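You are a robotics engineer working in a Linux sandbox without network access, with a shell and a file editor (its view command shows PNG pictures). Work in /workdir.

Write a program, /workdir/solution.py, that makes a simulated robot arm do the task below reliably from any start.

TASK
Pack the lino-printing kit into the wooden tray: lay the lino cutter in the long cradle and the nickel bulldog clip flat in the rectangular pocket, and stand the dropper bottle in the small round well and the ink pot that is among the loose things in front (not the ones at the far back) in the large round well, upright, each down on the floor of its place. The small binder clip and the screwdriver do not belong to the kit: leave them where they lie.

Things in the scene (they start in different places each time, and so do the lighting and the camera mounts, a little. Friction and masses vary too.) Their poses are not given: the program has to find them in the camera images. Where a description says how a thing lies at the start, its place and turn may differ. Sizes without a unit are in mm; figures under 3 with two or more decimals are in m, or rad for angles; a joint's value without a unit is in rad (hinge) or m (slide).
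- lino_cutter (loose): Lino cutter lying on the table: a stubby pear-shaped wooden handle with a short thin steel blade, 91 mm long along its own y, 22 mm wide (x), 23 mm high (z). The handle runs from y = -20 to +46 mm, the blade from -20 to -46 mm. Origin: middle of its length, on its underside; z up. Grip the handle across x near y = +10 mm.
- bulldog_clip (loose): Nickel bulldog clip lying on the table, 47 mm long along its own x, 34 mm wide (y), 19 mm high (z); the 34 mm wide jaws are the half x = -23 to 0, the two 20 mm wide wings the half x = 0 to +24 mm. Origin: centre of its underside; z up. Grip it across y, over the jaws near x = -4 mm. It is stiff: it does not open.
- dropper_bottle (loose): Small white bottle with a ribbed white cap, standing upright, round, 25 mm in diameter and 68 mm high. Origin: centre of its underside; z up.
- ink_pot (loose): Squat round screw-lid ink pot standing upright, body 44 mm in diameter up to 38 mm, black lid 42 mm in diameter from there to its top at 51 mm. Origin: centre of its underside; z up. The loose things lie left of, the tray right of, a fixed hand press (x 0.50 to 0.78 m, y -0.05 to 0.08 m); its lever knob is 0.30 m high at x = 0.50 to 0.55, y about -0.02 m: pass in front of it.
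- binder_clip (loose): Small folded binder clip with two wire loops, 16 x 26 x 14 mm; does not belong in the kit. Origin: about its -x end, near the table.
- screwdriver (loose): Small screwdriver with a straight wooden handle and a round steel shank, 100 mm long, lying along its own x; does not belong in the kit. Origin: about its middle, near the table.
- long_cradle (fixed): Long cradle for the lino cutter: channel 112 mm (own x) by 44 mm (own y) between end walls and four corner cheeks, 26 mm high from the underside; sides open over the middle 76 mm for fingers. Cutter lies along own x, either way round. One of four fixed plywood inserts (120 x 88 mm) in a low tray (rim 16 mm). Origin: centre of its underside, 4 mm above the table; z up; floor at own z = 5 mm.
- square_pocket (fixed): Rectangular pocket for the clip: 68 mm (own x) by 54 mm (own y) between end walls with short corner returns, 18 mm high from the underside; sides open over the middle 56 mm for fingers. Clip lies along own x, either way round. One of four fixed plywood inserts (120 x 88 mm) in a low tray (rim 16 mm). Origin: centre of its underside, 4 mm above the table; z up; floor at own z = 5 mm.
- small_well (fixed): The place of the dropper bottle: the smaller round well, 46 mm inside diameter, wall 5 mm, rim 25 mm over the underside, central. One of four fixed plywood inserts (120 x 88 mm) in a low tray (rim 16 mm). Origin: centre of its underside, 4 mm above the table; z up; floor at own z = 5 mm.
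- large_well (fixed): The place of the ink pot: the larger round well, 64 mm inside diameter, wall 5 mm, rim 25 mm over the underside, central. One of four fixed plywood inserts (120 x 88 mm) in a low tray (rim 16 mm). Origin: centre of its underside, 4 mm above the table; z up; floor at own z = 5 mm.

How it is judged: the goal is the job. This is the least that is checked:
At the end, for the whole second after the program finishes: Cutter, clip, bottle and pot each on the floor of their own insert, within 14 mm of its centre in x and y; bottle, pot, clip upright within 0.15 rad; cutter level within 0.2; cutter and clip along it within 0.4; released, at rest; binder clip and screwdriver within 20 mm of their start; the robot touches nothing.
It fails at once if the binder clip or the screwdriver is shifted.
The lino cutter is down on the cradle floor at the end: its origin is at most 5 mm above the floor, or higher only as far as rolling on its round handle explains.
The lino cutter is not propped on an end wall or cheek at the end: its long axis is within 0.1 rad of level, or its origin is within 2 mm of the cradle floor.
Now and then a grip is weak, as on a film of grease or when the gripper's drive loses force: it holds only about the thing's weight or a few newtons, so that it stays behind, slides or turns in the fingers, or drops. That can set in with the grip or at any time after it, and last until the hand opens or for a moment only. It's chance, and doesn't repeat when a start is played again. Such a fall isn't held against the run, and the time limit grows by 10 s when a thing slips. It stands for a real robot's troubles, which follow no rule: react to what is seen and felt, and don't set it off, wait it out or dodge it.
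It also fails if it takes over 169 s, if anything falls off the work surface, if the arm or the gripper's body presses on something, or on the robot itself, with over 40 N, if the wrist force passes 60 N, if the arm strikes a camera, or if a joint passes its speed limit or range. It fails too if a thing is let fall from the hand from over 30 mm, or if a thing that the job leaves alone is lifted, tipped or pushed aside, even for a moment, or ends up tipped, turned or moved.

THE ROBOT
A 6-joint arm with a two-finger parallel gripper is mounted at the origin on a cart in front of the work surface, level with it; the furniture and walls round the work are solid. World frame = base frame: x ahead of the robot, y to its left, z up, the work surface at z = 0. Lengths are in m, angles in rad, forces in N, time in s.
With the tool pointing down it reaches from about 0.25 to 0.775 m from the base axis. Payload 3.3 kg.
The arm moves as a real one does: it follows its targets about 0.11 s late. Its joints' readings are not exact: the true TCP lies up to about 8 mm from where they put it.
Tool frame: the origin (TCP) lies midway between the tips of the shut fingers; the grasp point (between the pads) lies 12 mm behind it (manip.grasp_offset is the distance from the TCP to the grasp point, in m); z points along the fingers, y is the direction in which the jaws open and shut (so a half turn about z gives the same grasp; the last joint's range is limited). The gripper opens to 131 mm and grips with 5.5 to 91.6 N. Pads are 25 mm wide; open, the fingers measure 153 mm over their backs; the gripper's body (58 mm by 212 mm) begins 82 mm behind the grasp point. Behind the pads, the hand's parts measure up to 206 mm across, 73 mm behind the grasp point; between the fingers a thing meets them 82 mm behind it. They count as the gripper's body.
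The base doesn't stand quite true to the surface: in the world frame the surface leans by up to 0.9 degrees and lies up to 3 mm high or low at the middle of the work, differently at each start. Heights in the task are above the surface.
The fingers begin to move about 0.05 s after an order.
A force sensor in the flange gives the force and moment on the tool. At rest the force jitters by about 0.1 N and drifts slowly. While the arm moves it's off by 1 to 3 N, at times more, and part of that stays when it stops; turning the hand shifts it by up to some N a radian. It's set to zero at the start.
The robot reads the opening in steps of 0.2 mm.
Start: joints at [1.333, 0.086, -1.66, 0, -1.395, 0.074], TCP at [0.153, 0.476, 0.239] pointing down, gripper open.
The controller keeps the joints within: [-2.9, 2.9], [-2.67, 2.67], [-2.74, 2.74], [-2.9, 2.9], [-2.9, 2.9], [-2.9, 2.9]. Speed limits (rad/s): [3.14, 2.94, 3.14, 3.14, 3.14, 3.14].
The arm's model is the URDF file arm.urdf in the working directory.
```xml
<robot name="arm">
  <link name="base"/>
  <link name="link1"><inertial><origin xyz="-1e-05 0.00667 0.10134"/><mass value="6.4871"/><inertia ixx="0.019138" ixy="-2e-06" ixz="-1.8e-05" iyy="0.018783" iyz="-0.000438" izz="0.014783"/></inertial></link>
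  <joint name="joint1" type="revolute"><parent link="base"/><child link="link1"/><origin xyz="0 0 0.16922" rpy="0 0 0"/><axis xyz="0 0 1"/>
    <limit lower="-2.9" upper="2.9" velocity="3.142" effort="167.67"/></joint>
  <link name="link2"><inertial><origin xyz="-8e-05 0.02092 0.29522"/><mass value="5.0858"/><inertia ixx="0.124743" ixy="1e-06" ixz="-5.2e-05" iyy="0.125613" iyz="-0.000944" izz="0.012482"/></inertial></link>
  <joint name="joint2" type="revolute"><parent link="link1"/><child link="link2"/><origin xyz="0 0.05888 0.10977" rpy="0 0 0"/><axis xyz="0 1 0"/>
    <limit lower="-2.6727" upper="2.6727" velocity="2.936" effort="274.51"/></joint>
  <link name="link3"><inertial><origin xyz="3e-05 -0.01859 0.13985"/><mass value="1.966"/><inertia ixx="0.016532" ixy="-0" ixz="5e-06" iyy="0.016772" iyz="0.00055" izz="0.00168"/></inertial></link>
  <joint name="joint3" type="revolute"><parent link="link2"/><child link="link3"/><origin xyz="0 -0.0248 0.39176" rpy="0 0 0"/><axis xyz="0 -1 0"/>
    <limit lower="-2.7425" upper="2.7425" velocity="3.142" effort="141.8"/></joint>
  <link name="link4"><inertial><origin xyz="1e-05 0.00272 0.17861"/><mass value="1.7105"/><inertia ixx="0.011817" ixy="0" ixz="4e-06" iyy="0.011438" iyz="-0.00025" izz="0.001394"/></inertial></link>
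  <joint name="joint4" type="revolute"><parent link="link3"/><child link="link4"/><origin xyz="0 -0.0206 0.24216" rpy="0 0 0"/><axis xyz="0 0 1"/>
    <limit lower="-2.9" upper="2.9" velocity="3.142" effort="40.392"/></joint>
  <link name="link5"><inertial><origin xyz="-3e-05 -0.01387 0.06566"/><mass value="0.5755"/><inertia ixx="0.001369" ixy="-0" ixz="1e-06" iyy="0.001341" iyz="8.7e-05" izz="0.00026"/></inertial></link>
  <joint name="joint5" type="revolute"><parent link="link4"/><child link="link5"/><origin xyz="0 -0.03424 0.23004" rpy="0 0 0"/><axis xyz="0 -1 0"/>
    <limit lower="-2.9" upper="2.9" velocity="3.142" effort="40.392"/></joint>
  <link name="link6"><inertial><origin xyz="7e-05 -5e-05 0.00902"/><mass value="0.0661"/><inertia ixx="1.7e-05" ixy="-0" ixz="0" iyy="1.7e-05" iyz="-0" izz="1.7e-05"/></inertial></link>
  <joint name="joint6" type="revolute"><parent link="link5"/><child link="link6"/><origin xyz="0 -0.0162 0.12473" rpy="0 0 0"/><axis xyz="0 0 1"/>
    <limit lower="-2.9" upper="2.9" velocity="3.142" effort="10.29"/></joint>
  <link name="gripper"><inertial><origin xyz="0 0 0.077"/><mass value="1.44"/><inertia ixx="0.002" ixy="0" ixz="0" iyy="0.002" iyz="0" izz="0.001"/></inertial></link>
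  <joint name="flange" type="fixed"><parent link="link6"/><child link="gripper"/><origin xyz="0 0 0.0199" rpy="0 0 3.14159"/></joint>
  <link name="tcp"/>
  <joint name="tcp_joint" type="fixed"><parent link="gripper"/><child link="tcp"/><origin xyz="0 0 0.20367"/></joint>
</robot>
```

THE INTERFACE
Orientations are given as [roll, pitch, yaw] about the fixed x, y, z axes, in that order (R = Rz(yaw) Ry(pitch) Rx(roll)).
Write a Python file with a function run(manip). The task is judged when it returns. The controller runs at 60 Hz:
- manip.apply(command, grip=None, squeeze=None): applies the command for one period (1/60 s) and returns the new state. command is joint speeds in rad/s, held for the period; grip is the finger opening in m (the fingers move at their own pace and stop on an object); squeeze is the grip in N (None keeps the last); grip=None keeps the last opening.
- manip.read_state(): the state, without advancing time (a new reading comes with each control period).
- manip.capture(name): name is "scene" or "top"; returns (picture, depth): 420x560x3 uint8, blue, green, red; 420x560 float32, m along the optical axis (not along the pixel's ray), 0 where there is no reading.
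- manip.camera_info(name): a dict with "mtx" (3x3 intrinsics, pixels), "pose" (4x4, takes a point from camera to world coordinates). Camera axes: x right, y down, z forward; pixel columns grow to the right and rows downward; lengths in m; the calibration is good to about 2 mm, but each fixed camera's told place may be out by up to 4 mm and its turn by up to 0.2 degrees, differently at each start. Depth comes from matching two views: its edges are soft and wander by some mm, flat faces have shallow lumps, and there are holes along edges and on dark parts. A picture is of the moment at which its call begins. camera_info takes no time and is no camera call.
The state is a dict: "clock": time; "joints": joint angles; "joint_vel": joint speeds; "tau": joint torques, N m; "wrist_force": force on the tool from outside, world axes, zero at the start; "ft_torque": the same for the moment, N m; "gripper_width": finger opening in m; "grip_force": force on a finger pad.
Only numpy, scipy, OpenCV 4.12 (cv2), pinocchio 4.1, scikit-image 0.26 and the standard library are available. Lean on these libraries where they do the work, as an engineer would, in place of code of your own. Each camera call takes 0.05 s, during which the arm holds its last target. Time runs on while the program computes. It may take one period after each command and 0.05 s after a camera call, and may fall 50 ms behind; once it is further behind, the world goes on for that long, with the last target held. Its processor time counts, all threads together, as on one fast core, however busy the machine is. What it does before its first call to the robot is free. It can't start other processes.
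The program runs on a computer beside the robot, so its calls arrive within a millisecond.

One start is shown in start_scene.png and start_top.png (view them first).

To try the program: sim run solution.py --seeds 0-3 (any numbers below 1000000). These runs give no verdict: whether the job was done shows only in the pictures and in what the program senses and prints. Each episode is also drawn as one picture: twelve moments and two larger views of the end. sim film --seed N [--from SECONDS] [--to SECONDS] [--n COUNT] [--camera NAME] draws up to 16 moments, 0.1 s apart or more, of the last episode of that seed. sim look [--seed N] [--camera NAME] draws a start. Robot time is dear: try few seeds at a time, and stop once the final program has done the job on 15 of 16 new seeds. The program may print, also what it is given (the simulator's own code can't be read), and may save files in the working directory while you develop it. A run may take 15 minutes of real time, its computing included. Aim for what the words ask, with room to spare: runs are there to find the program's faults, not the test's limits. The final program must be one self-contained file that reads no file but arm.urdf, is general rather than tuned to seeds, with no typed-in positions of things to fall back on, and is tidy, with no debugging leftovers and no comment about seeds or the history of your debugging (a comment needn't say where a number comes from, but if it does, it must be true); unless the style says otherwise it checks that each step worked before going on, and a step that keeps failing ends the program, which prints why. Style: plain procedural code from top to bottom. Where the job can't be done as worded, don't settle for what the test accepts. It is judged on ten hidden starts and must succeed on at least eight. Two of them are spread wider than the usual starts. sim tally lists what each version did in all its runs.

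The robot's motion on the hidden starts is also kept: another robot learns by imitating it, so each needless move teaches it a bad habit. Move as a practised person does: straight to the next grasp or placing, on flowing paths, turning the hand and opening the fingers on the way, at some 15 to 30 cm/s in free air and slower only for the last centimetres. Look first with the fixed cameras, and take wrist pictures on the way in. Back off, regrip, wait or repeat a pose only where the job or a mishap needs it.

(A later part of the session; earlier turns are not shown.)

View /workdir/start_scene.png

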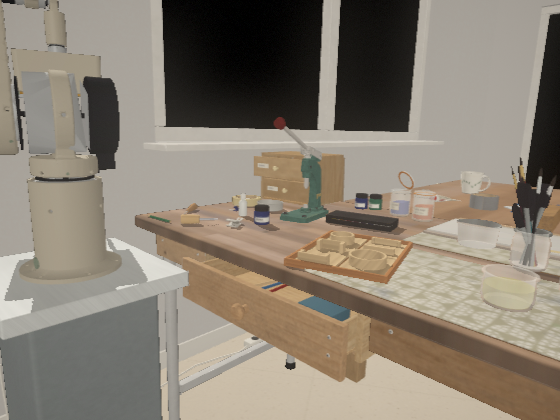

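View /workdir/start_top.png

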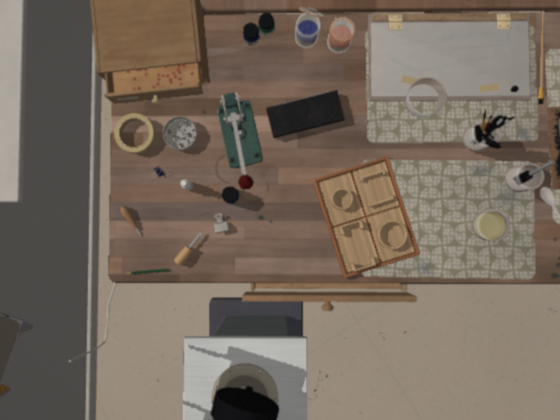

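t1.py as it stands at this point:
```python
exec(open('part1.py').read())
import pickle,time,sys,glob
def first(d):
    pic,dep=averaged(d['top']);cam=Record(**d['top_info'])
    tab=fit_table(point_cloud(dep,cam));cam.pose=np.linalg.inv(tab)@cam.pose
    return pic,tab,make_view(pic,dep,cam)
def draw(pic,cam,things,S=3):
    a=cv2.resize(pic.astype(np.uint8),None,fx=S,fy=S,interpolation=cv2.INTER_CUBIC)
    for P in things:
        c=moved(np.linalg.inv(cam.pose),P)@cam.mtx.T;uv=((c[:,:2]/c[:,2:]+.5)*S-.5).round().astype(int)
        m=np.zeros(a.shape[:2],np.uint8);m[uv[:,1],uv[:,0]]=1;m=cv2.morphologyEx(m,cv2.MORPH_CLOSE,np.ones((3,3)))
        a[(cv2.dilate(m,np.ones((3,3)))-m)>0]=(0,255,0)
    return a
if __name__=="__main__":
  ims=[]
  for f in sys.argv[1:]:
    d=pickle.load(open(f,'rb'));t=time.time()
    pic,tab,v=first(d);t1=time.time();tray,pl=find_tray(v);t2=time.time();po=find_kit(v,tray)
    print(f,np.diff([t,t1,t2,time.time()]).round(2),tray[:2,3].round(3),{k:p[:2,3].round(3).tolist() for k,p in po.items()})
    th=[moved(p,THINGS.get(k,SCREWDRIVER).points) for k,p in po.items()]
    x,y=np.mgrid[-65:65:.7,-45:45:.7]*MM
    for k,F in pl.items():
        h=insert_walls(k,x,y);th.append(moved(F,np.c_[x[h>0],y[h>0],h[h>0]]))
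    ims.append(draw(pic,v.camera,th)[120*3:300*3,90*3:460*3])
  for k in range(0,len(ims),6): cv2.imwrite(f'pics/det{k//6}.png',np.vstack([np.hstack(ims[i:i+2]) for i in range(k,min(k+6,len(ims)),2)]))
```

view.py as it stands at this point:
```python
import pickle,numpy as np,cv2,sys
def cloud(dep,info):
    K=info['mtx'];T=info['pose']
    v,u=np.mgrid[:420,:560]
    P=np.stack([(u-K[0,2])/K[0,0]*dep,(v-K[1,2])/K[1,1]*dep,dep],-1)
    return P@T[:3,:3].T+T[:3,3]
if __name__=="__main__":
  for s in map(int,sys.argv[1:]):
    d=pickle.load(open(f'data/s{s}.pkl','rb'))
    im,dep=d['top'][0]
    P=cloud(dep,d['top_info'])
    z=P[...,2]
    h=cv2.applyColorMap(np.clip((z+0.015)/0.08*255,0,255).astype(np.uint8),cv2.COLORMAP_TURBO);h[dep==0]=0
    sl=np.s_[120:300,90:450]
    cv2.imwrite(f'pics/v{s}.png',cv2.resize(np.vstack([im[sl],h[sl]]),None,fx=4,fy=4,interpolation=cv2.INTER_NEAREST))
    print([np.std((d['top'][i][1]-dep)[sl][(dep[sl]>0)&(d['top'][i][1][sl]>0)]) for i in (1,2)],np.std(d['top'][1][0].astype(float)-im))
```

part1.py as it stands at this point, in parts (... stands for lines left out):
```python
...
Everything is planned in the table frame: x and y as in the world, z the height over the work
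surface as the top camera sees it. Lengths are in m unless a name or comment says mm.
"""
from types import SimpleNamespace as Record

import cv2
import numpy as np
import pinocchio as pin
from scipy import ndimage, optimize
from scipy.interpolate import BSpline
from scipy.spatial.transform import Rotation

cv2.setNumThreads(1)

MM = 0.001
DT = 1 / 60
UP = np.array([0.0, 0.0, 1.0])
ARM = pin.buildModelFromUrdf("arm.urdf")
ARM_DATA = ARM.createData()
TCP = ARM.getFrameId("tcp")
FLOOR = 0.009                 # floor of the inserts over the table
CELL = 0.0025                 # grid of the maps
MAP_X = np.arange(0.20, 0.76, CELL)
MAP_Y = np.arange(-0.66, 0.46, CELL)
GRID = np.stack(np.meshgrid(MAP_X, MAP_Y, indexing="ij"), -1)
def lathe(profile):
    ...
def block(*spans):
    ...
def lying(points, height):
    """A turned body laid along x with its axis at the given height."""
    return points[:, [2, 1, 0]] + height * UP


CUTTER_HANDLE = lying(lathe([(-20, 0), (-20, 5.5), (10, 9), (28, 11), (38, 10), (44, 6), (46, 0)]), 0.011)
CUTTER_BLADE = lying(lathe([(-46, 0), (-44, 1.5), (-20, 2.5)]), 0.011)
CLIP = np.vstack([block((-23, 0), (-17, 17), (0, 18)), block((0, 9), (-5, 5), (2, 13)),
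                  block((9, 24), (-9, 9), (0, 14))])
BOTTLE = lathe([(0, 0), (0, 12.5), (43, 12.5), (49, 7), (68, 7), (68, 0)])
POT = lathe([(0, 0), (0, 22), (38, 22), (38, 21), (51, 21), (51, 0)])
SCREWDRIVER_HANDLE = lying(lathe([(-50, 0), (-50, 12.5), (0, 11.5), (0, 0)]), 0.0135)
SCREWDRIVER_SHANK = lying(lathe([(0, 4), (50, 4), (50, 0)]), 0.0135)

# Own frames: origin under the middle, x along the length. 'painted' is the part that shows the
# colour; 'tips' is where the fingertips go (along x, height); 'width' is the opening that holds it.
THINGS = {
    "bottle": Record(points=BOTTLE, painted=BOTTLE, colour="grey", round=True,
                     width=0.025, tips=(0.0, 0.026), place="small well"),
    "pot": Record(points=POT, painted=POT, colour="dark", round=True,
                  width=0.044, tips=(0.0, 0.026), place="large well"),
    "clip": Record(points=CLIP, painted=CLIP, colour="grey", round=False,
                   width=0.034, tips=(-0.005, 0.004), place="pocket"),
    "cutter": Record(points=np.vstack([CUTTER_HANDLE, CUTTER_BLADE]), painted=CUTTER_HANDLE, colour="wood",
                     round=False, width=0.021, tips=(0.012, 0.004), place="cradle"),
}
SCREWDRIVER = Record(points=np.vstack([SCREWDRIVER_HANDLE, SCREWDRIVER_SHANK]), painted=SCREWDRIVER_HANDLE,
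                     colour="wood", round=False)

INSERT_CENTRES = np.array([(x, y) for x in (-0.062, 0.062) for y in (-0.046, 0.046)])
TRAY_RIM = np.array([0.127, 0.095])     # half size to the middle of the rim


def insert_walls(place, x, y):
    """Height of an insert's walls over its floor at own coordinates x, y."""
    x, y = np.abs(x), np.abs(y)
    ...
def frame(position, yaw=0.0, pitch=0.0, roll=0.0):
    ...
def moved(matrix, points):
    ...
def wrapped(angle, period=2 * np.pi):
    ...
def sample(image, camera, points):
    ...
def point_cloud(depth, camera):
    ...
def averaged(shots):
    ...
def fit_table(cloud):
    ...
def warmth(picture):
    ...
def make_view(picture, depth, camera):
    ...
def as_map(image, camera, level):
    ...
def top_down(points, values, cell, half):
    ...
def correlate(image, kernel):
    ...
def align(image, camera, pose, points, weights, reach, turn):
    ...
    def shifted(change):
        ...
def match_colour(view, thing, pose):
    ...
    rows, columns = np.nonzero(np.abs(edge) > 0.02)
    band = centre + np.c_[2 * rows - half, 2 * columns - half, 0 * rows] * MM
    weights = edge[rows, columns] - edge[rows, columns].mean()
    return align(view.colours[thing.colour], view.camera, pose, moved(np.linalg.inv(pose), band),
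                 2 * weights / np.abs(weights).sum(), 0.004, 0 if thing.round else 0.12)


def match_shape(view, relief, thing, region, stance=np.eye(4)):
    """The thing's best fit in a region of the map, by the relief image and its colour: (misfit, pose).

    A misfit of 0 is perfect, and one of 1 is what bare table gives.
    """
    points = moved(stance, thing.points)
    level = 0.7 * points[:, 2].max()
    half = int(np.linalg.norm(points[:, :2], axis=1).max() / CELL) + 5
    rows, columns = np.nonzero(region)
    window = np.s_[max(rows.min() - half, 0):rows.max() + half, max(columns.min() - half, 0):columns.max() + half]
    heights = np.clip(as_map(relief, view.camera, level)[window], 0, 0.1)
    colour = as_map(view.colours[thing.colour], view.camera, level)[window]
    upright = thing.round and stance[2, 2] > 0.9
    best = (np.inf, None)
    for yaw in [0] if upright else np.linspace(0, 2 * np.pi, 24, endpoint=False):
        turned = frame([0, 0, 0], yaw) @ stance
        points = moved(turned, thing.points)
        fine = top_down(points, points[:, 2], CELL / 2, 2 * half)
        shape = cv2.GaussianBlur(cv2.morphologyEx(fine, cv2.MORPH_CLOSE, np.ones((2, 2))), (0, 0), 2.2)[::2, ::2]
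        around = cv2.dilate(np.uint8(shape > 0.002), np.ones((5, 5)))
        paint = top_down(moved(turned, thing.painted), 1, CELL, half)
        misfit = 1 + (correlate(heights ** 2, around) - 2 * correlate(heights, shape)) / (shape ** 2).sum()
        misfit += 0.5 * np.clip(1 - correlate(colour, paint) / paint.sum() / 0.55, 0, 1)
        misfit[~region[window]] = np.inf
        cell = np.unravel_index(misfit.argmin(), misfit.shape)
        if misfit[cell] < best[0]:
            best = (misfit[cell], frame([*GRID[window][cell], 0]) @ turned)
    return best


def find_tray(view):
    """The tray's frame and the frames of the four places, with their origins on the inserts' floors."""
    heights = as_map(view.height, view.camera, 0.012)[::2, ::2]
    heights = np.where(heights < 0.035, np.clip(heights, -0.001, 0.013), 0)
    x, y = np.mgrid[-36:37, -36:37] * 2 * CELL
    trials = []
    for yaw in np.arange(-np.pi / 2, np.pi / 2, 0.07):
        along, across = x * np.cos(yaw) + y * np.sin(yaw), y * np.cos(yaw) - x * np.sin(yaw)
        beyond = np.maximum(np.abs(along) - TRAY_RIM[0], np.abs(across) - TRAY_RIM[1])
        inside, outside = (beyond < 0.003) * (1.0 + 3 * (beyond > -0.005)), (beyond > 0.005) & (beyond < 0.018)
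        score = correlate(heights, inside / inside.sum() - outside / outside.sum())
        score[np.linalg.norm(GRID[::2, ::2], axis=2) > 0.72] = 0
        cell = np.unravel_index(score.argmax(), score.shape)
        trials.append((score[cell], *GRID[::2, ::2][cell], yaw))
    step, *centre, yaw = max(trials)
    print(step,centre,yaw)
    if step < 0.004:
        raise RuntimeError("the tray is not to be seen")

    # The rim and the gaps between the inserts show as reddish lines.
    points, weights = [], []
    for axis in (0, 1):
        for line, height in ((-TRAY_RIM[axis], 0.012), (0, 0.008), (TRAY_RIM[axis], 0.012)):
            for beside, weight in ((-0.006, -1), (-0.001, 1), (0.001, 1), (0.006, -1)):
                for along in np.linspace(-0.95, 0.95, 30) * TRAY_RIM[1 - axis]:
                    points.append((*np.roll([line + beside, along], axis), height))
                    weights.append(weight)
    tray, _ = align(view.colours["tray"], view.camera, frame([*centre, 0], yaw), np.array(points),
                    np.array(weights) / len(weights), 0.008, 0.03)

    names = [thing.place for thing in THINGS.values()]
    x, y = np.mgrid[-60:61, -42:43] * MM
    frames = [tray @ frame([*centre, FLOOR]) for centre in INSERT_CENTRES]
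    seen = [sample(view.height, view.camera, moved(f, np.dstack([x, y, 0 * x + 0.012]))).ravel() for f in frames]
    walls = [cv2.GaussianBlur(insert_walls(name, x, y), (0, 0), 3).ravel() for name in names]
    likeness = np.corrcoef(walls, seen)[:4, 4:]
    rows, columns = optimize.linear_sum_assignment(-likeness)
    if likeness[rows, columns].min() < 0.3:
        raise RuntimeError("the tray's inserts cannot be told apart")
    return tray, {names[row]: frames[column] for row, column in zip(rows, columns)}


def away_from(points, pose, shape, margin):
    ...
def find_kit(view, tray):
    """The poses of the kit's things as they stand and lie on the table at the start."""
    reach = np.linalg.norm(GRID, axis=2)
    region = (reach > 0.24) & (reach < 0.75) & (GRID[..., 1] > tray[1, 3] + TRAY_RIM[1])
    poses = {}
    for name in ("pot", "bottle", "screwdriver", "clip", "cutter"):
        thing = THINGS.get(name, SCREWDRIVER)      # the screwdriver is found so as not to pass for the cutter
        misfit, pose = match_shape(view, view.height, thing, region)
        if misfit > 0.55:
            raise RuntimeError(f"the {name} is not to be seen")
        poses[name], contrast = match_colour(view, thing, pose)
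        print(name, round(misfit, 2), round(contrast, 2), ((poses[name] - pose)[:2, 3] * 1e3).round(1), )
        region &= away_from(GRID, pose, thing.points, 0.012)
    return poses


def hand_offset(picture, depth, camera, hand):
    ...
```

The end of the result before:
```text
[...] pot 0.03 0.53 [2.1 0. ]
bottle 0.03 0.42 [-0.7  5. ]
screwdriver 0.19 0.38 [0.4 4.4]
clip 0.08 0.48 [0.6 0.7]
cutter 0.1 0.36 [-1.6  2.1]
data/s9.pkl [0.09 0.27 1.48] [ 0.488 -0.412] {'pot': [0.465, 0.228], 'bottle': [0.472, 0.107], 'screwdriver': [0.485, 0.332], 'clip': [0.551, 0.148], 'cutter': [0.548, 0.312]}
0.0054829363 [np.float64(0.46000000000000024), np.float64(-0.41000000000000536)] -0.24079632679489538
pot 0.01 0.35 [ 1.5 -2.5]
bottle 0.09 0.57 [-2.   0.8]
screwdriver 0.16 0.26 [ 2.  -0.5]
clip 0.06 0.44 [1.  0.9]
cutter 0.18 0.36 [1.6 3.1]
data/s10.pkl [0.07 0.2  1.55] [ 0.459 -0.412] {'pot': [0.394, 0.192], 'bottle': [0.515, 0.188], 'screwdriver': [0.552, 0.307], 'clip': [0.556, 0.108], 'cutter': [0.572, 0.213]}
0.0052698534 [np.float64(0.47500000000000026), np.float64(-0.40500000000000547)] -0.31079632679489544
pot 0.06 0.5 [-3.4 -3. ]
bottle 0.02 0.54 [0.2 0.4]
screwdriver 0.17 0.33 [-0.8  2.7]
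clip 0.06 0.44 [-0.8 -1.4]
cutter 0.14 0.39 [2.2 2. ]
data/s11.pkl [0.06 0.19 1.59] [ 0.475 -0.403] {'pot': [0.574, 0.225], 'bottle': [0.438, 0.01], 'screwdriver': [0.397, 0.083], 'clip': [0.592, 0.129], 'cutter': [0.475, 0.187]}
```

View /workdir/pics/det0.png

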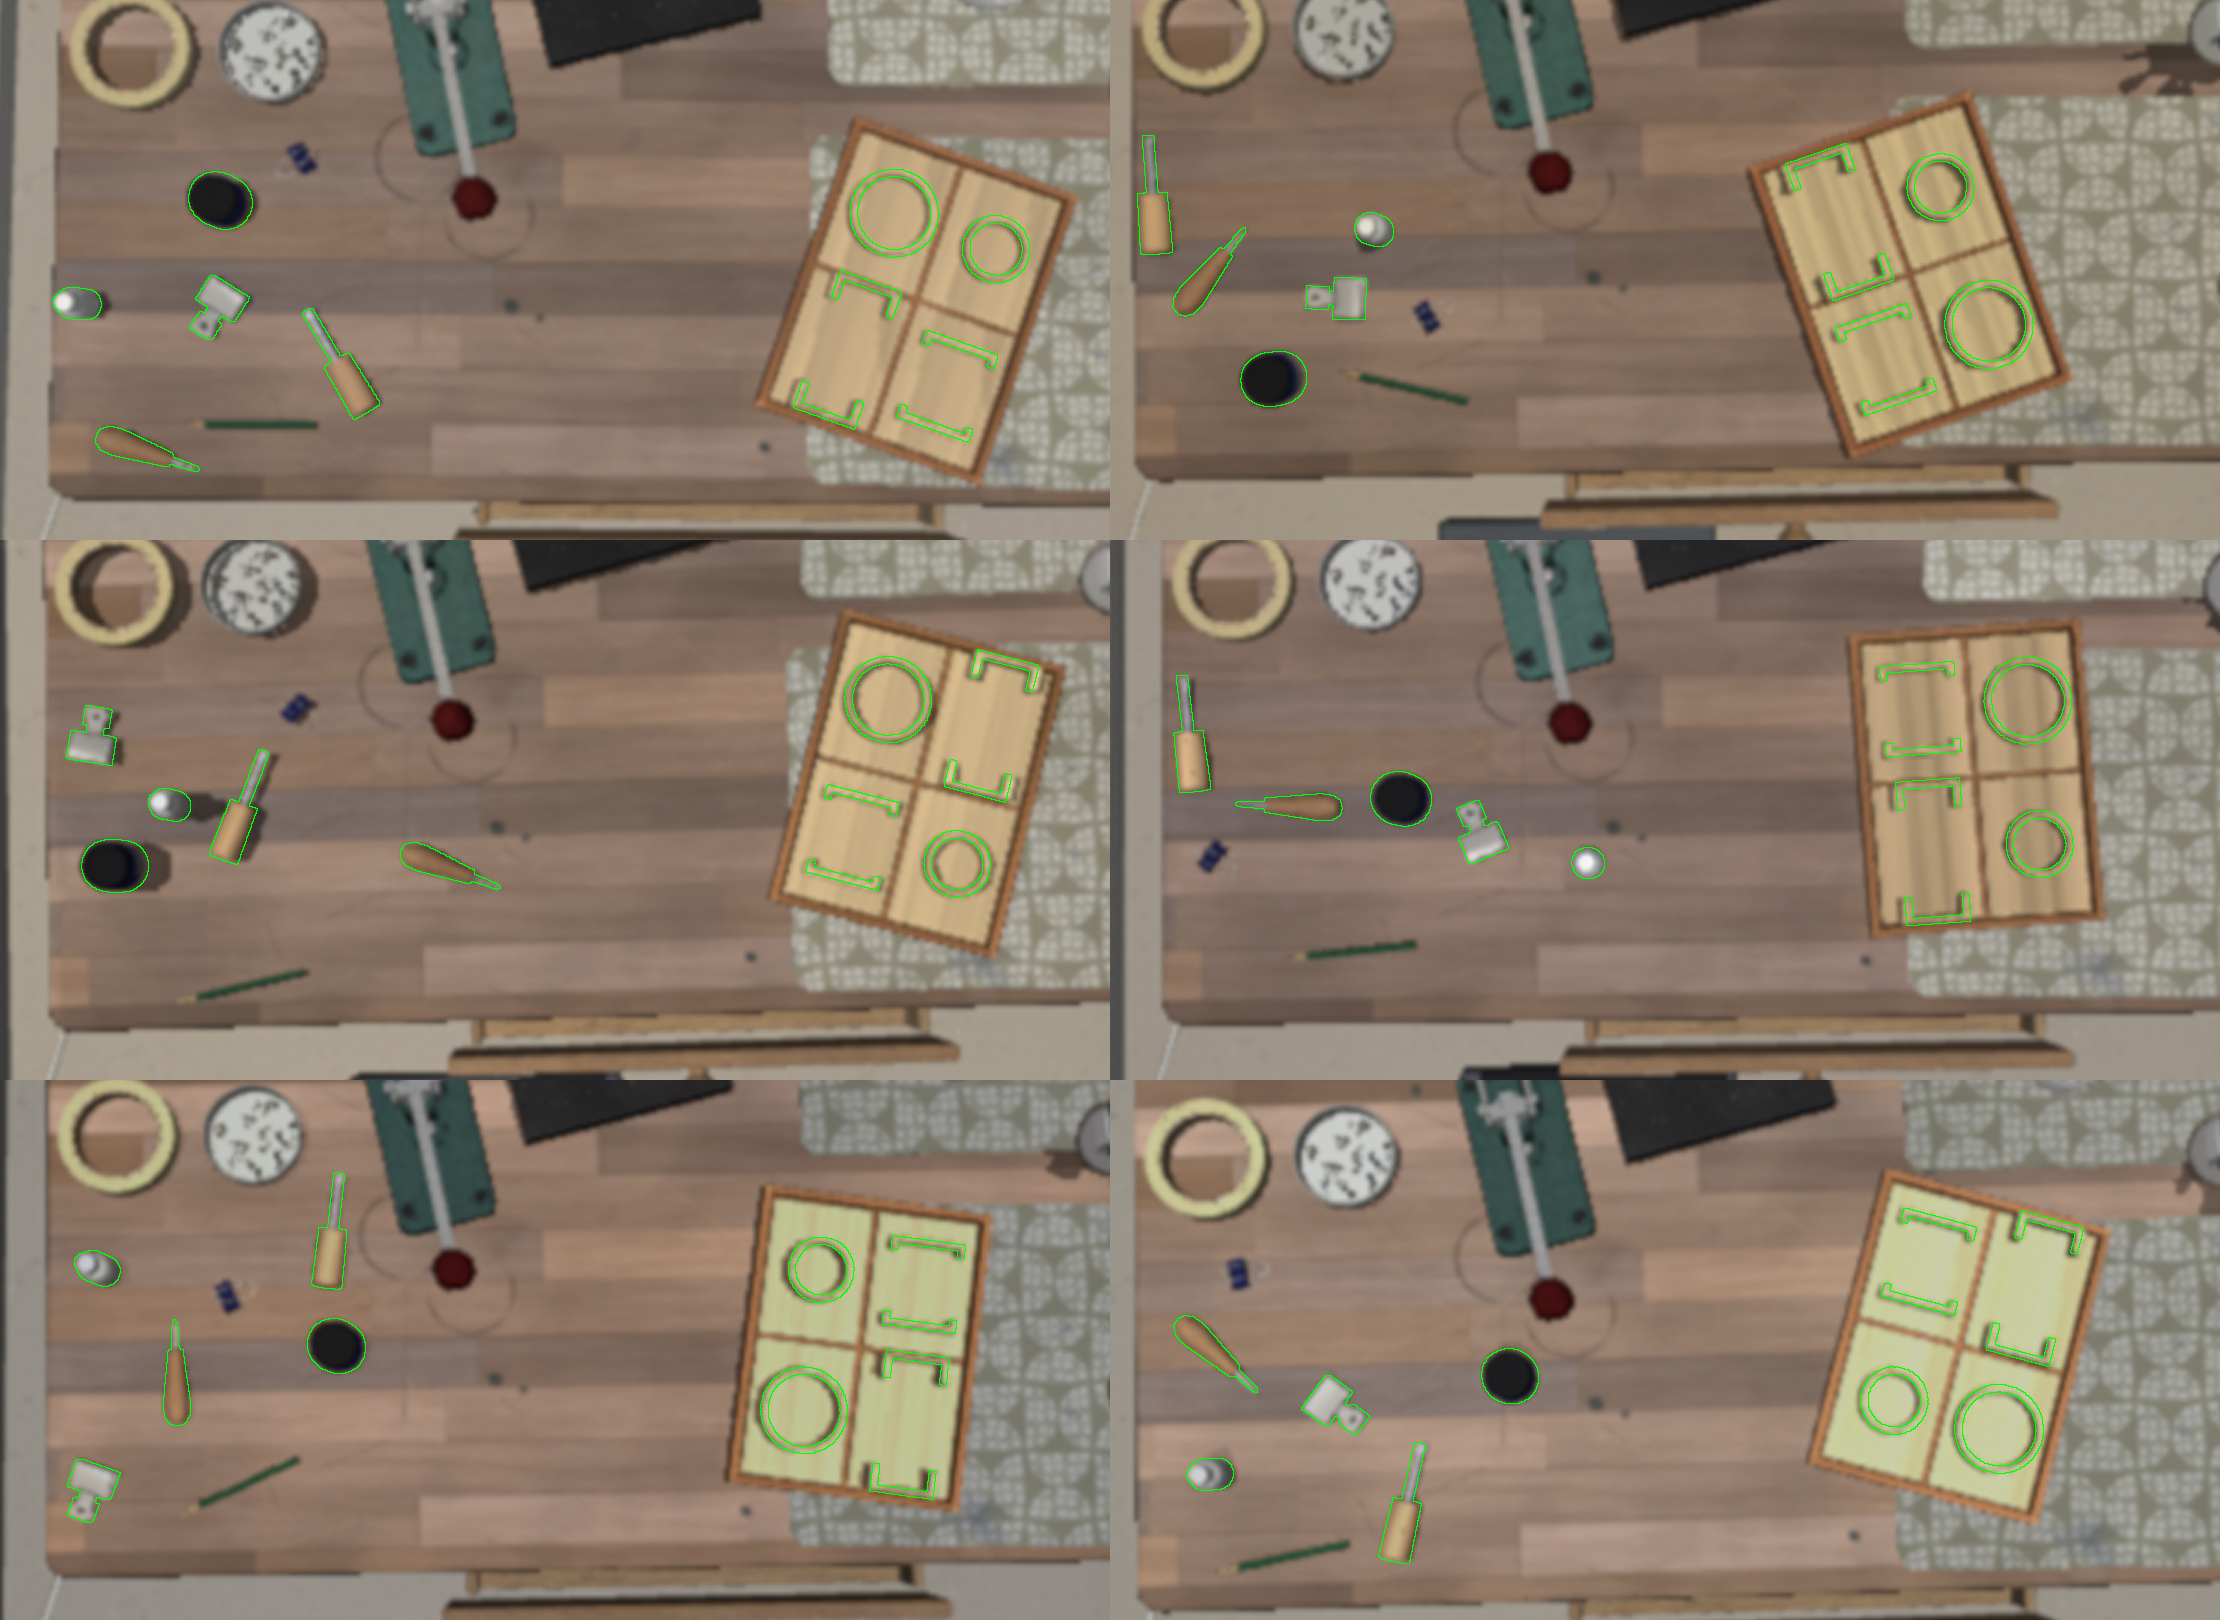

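```bash
cd /workdir; cat > t3.py <<'E'
from t1 import *
acc={}
for s in range(12):
    pic,tab,v=first(pickle.load(open(f'data/s{s}.pkl','rb')));tray,pl=find_tray(v);po=find_kit(v,tray)
    x,y=np.mgrid[-60:61:5,-20:21:5]*MM
    for k in ('screwdriver','cutter','clip'): acc.setdefault(k,[]).append(sample(v.height,v.camera,moved(po[k],np.dstack([x,y,0*x+.014]))))
    x,y=np.mgrid[-60:61,-42:43]*MM
    for k,f in pl.items():
        if 'well' in k:
            w=cv2.GaussianBlur(insert_walls(k,x,y),(0,0),3).ravel();w-=w.mean()
            g,_=align(v.height,v.camera,f,np.c_[x.ravel(),y.ravel(),0*w+.012],w/abs(w).sum(),.004,0)
            a=(np.linalg.inv(tray)@f)[:2,3];acc.setdefault('w',[]).append(((np.linalg.inv(tray)@g)[:2,3]-a)*np.sign(a));acc.setdefault('ww',[]).append((g-f)[:2,3])
np.set_printoptions(linewidth=200)
for k in ('screwdriver','cutter','clip'): print('##',k);print('##',str((np.mean(acc[k],0).T*1e3).round().astype(int)).replace('\n','\n##'))
for k in ('w','ww'):print('##',np.mean(acc[k],0)*1e3,np.std(acc[k],0)*1e3)
E
OMP_NUM_THREADS=1 python t3.py | grep '##'
```

```text
## screwdriver
## [[   0    0    0    0    0    0    1    1    1    0    0    0    1    1    0    1    0    0    0   -1    0    0   -1   -1    0]
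## [   0    0    1    3    6    6    7    6    7    5    3    3    1    1    0    0    0    1    0    1    0    0    0    0    0]
## [   0    0    5   13   16   17   17   16   17   15   14   12    7    1    1    0    0    0    1    0    1    1    0    0    0]
## [   0    2    9   19   23   23   23   23   23   23   21   20   14    6    4    3    3    4    4    3    4    4    3    1   -1]
## [  -1    1    9   21   25   25   25   25   26   25   24   23   18   11    9    9    9    8    8    8    8    6    4   -2   -3]
## [   0    1    8   20   24   24   25   24   25   24   23   22   16    8    5    6    5    6    4    0   -1  -27  -58  -61  -62]
## [   0    1    5   15   18   18   18   17   17   16   15   14    9    2    0    0   -1   -1  -11  -57  -60  -60  -62  -64  -66]
## [  -1   -1    1    4    5    5    4   -2   -3   -5   -4    1   -2   -3   -6  -10  -10  -26  -67  -69  -72  -74  -90 -102 -132]
## [ -11   -7   -8   -8   -3  -11  -59  -44  -42  -50  -59  -66  -73  -80 -100 -112 -148 -157 -156 -152 -151 -157 -170 -181 -184]]
## cutter
## [[-60 -54 -39  -3  -2   0  -1   0  -1   0  -1   0   0   0   0  -1  -1  -1   1   0   0   0   0   0   0]
## [-53  -7  -3  -1  -1   0   0  -1  -1  -1   0   0   0   1   2   1   3   3   2   2   1  -1   0   0   0]
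## [-12  -1   0   0   0   0   0   0   1   2   2   3   5   6   8   9  11  11  11   9   5   2   0   0   0]
## [  0   0   0   0   0   0   1   2   4   7   9  11  13  15  16  17  18  19  19  17  12   5   0   0   0]
## [  0   0   1   0   1   2   2   4   7  11  13  15  15  17  18  19  20  21  21  20  15   6   0   0   0]
## [  0   0   0   1   0   1   1   3   5   7   9  11  13  14  15  17  18  19  18  18  13   5   1   0   0]
## [  0   0   0   0   0   0   0   1   1   2   3   4   4   5   7   8  10  11  11   9   6   1   0   0   0]
## [ -1   0   0   0   0  -1   0   0   0   1   1   0   1   1   1   1   2   3   3   2   1   0   0   0   0]
## [ -3  -2  -2   0   0   0  -1   0   0   0   0   0   1   0   0   0   0   0   0   1   0   0   0   0   0]]
## clip
## [[  0   0  -1   0   0   0   0   2   4   5   4   3   2   1   0   0   1   0  -1  -1  -3  -7 -12 -47 -61]
## [  0   0   0   0   0   0   1   5  10  13  11  10   5   1   1   0   1   0   0  -1   0   0  -2  -1  -1]
## [  0   0   0   0   0   0   1   8  15  17  16  13   8   3   3   4   5   2   1   0   0   0   1   1  -1]
## [  0   0   1   0  -1   0   1   7  15  18  17  14  11   8   9  10  10   5   1   0   0   1   1   1   1]
## [  0   0   0   0   0   0   1   7  15  18  17  14  12  11  11  10  11   5   1   0   0   0   1   1   1]
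## [  1   0   1   0   0   0   1   8  15  18  17  14  10   8   8  10  10   5   1   1   0   0   1   1   1]
## [  1   0   0   1   0   0   1   7  15  17  16  13   8   3   3   5   5   2   1   1   1   0   1   0   1]
## [  1   1   1   0   0   0   0   5  10  13  11   9   4   1   0   1   1   1   0   0   1   0   0   0   1]
## [  1   1   1   0   0   0   0   1   3   4   3   2   1   0   0   0   1   0  -1   0   0   0   0   0   0]]
## [0.39428601 0.87178084] [1.29495154 1.07873838]
## [ 1.18792498 -0.18324277] [0.79806844 1.29397927]
```

```bash
cd /workdir; python - <<'E'
s=open('part1.py').read()
s=s.replace("(-50, 12.5), (0, 11.5), (0, 0)]), 0.0135)","(-50, 12.5), (4, 12), (4, 0)]), 0.0125)").replace("[(0, 4), (50, 4), (50, 0)]), 0.0135)","[(4, 3), (50, 3), (50, 0)]), 0.0105)")
s=s.replace("block((9, 24), (-9, 9), (0, 14))","block((9, 24), (-9, 9), (0, 13))").replace("(-0.046, 0.046)","(-0.0465, 0.0465)")
s=s.replace("    print(step,centre,yaw)\n    if step < 0.004:","    if step < 0.003:")
a=s.index("def match_shape");b=s.index("def find_tray")
s=s[:a]+'''def match_shape(view, relief, thing, region, stance=np.eye(4)):
    """The thing's best fit in a region of the map, by the relief image and its colour: (misfit, pose).

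    A misfit of 0 is perfect; bare table gives more than 1.
    """
    points, painted = moved(stance, thing.points), moved(stance, thing.painted)
    top = points[:, 2].max()
    half = int(np.linalg.norm(points[:, :2], axis=1).max() / CELL) + 5
    heights = np.clip(as_map(relief, view.camera, 0.7 * top), 0, 0.1)
    colour = as_map(view.colours[thing.colour], view.camera, 0.7 * top)
    rows, columns = np.nonzero(region & (heights > 0.3 * top) & (heights < top + 0.025)
                               & (cv2.dilate(colour, np.ones((7, 7))) > 0.15))
    if len(rows) == 0:
        return np.inf, None
    heights, colour = (sliding_window_view(np.pad(image, half), (2 * half + 1,) * 2)[rows, columns].reshape(len(rows), -1)
                       for image in (heights, colour))

    fine = cv2.morphologyEx(top_down(points, points[:, 2], CELL / 2, 2 * half), cv2.MORPH_CLOSE, np.ones((3, 3)))
    shape = cv2.GaussianBlur(fine, (0, 0), 2.2)[::2, ::2]
    layers = np.dstack([shape, cv2.dilate(np.float32(shape > 0.002), np.ones((5, 5))), top_down(painted, 1, CELL, half)])
    yaws = [0] if thing.round and stance[2, 2] > 0.9 else range(0, 360, 10)
    shapes, arounds, paints = np.array([
        cv2.warpAffine(layers, cv2.getRotationMatrix2D((half, half), yaw, 1), shape.shape).reshape(-1, 3)
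        for yaw in yaws]).T.copy()
    misfit = 1 + (heights ** 2 @ arounds - 2 * heights @ shapes) / (shapes ** 2).sum(0)
    misfit += 0.5 * np.clip(1 - colour @ paints / paints.sum(0) / 0.55, 0, 1)
    cell, turn = np.unravel_index(misfit.argmin(), misfit.shape)
    return misfit[cell, turn], frame([*GRID[rows[cell], columns[cell]], 0], np.radians(yaws[turn])) @ stance


'''+s[b:]
s=s.replace("import pinocchio as pin\n","import pinocchio as pin\nfrom numpy.lib.stride_tricks import sliding_window_view\n").replace("from scipy.spatial.transform import Rotation\n","")
s=s.replace("""((poses[name] - pose)[:2, 3] * 1e3).round(1), )""","""((poses[name] - pose)[:2, 3] * 1e3).round(1), round(match_shape(view, view.height, thing, region & away_from(GRID, pose, thing.points, 0.012))[0], 2))""")
open('part1.py','w').write(s)
E
OMP_NUM_THREADS=1 python t1.py data/s{0..11}.pkl | cut -c1-60 | paste - - - - - -
```

View /workdir/pics/det1.png

```text
pot 0.03 0.54 [-0.  -5.6] 0.37	bottle 0.11 0.45 [-1.5  4.9] 0.49	screwdriver 0.23 0.25 [-3.6 -1.7] 0.3	clip 0.06 0.35 [-0.7 -2.1] 0.38	cutter 0.09 0.39 [1.4 0.9] 0.34	data/s0.pkl [0.12 0.2  0.45] [ 0.47 -0.39] {'pot': [0.552, 0
pot 0.04 0.48 [-1.  -3.1] 0.35	bottle 0.03 0.53 [-0.5  0.4] 0.5	screwdriver 0.2 0.25 [-1.1  2.2] 0.3	clip 0.07 0.37 [-3.2 -1.2] 0.38	cutter 0.11 0.41 [-0.   0.5] 0.35	data/s1.pkl [0.08 0.29 0.45] [ 0.456 -0.31 ] {'pot': [0.376,
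pot 0.02 0.51 [-0.7 -3.8] 0.35	bottle 0.05 0.44 [1.4 0.7] 0.51	screwdriver 0.21 0.28 [-4.1  0. ] 0.34	clip 0.05 0.45 [1.  0.8] 0.31	cutter 0.13 0.4 [0.9 2.7] 0.34	data/s2.pkl [0.06 0.2  0.38] [ 0.492 -0.411] {'pot': [0.439,
pot 0.02 0.47 [-0.9 -3.8] 0.36	bottle 0.02 0.62 [1.5 2.1] 0.5	screwdriver 0.26 0.18 [0.2 4.3] 0.33	clip 0.1 0.35 [ 1.1 -1.5] 0.37	cutter 0.17 0.35 [-0.2  2.9] 0.35	data/s3.pkl [0.05 0.19 0.37] [ 0.5   -0.362] {'pot': [0.487,
pot 0.01 0.55 [0.4 2.2] 0.37	bottle 0.1 0.55 [0.1 3.3] 0.51	screwdriver 0.31 0.2 [0.1 1.6] 0.43	clip 0.05 0.52 [-2.7 -2.4] 0.4	cutter 0.14 0.39 [0.2 0.5] 0.4	data/s4.pkl [0.05 0.19 0.4 ] [ 0.481 -0.364] {'pot': [0.49, 
pot 0.04 0.6 [1.5 0. ] 0.34	bottle 0.07 0.55 [-1.2  1.1] 0.64	screwdriver 0.26 0.25 [0.8 1.6] 0.31	clip 0.06 0.36 [-0.4  0.4] 0.38	cutter 0.1 0.35 [0.4 2.4] 0.31	data/s5.pkl [0.09 0.29 0.47] [ 0.496 -0.355] {'pot': [0.481,
pot 0.04 0.45 [-0.7 -6.1] 0.37	bottle 0.07 0.46 [-2.9  3.2] 0.51	screwdriver 0.27 0.23 [3.1 1. ] 0.37	clip 0.09 0.44 [0.3 3.6] 0.34	cutter 0.17 0.36 [3.5 1.1] 0.34	data/s6.pkl [0.07 0.25 0.53] [ 0.51  -0.359] {'pot': [0.347,
pot 0.02 0.53 [-5.   0.4] 0.36	bottle 0.09 0.59 [1. 1.] 0.83	screwdriver 0.17 0.29 [-0.3 -0.3] 0.29	clip 0.07 0.42 [-1.7 -2.7] 0.39	cutter 0.11 0.41 [-0.4 -0.7] 0.34	data/s7.pkl [0.08 0.27 0.48] [ 0.512 -0.33 ] {'pot': [0.555,
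pot 0.02 0.56 [-1.5 -1.1] 0.35	bottle 0.06 0.58 [-0.8  2.8] 0.92	screwdriver 0.32 0.25 [-3.3  0.9] 0.37	clip 0.05 0.55 [ 3.2 -4.4] 0.45	cutter 0.13 0.37 [-0.7 -1.5] 0.41	data/s8.pkl [0.08 0.26 0.35] [ 0.454 -0.427] {'pot': [0.498,
pot 0.03 0.52 [-0.4 -2.4] 0.37	bottle 0.03 0.42 [-3.2  2.4] 0.7	screwdriver 0.17 0.31 [1.  2.8] 0.29	clip 0.07 0.48 [ 0.6 -1.8] 0.35	cutter 0.09 0.35 [-1.8 -0.7] 0.36	data/s9.pkl [0.07 0.19 0.38] [ 0.488 -0.412] {'pot': [0.465,
pot 0.02 0.35 [-2.2 -0.9] 0.38	bottle 0.07 0.57 [-2.   0.8] 0.82	screwdriver 0.19 0.22 [ 2.2 -0.6] 0.29	clip 0.06 0.43 [1.1 0.8] 0.32	cutter 0.16 0.36 [-0.8  3.2] 0.38	data/s10.pkl [0.05 0.19 0.42] [ 0.459 -0.412] {'pot': [0.393
pot 0.05 0.5 [-3.4 -3. ] 0.35	bottle 0.03 0.53 [ 0.3 -2.1] 0.52	screwdriver 0.19 0.3 [-2.5  0.4] 0.33	clip 0.05 0.44 [-0.9 -1.4] 0.33	cutter 0.09 0.4 [-0.4  2.1] 0.38	data/s11.pkl [0.05 0.22 0.46] [ 0.475 -0.403] {'pot': [0.574
```

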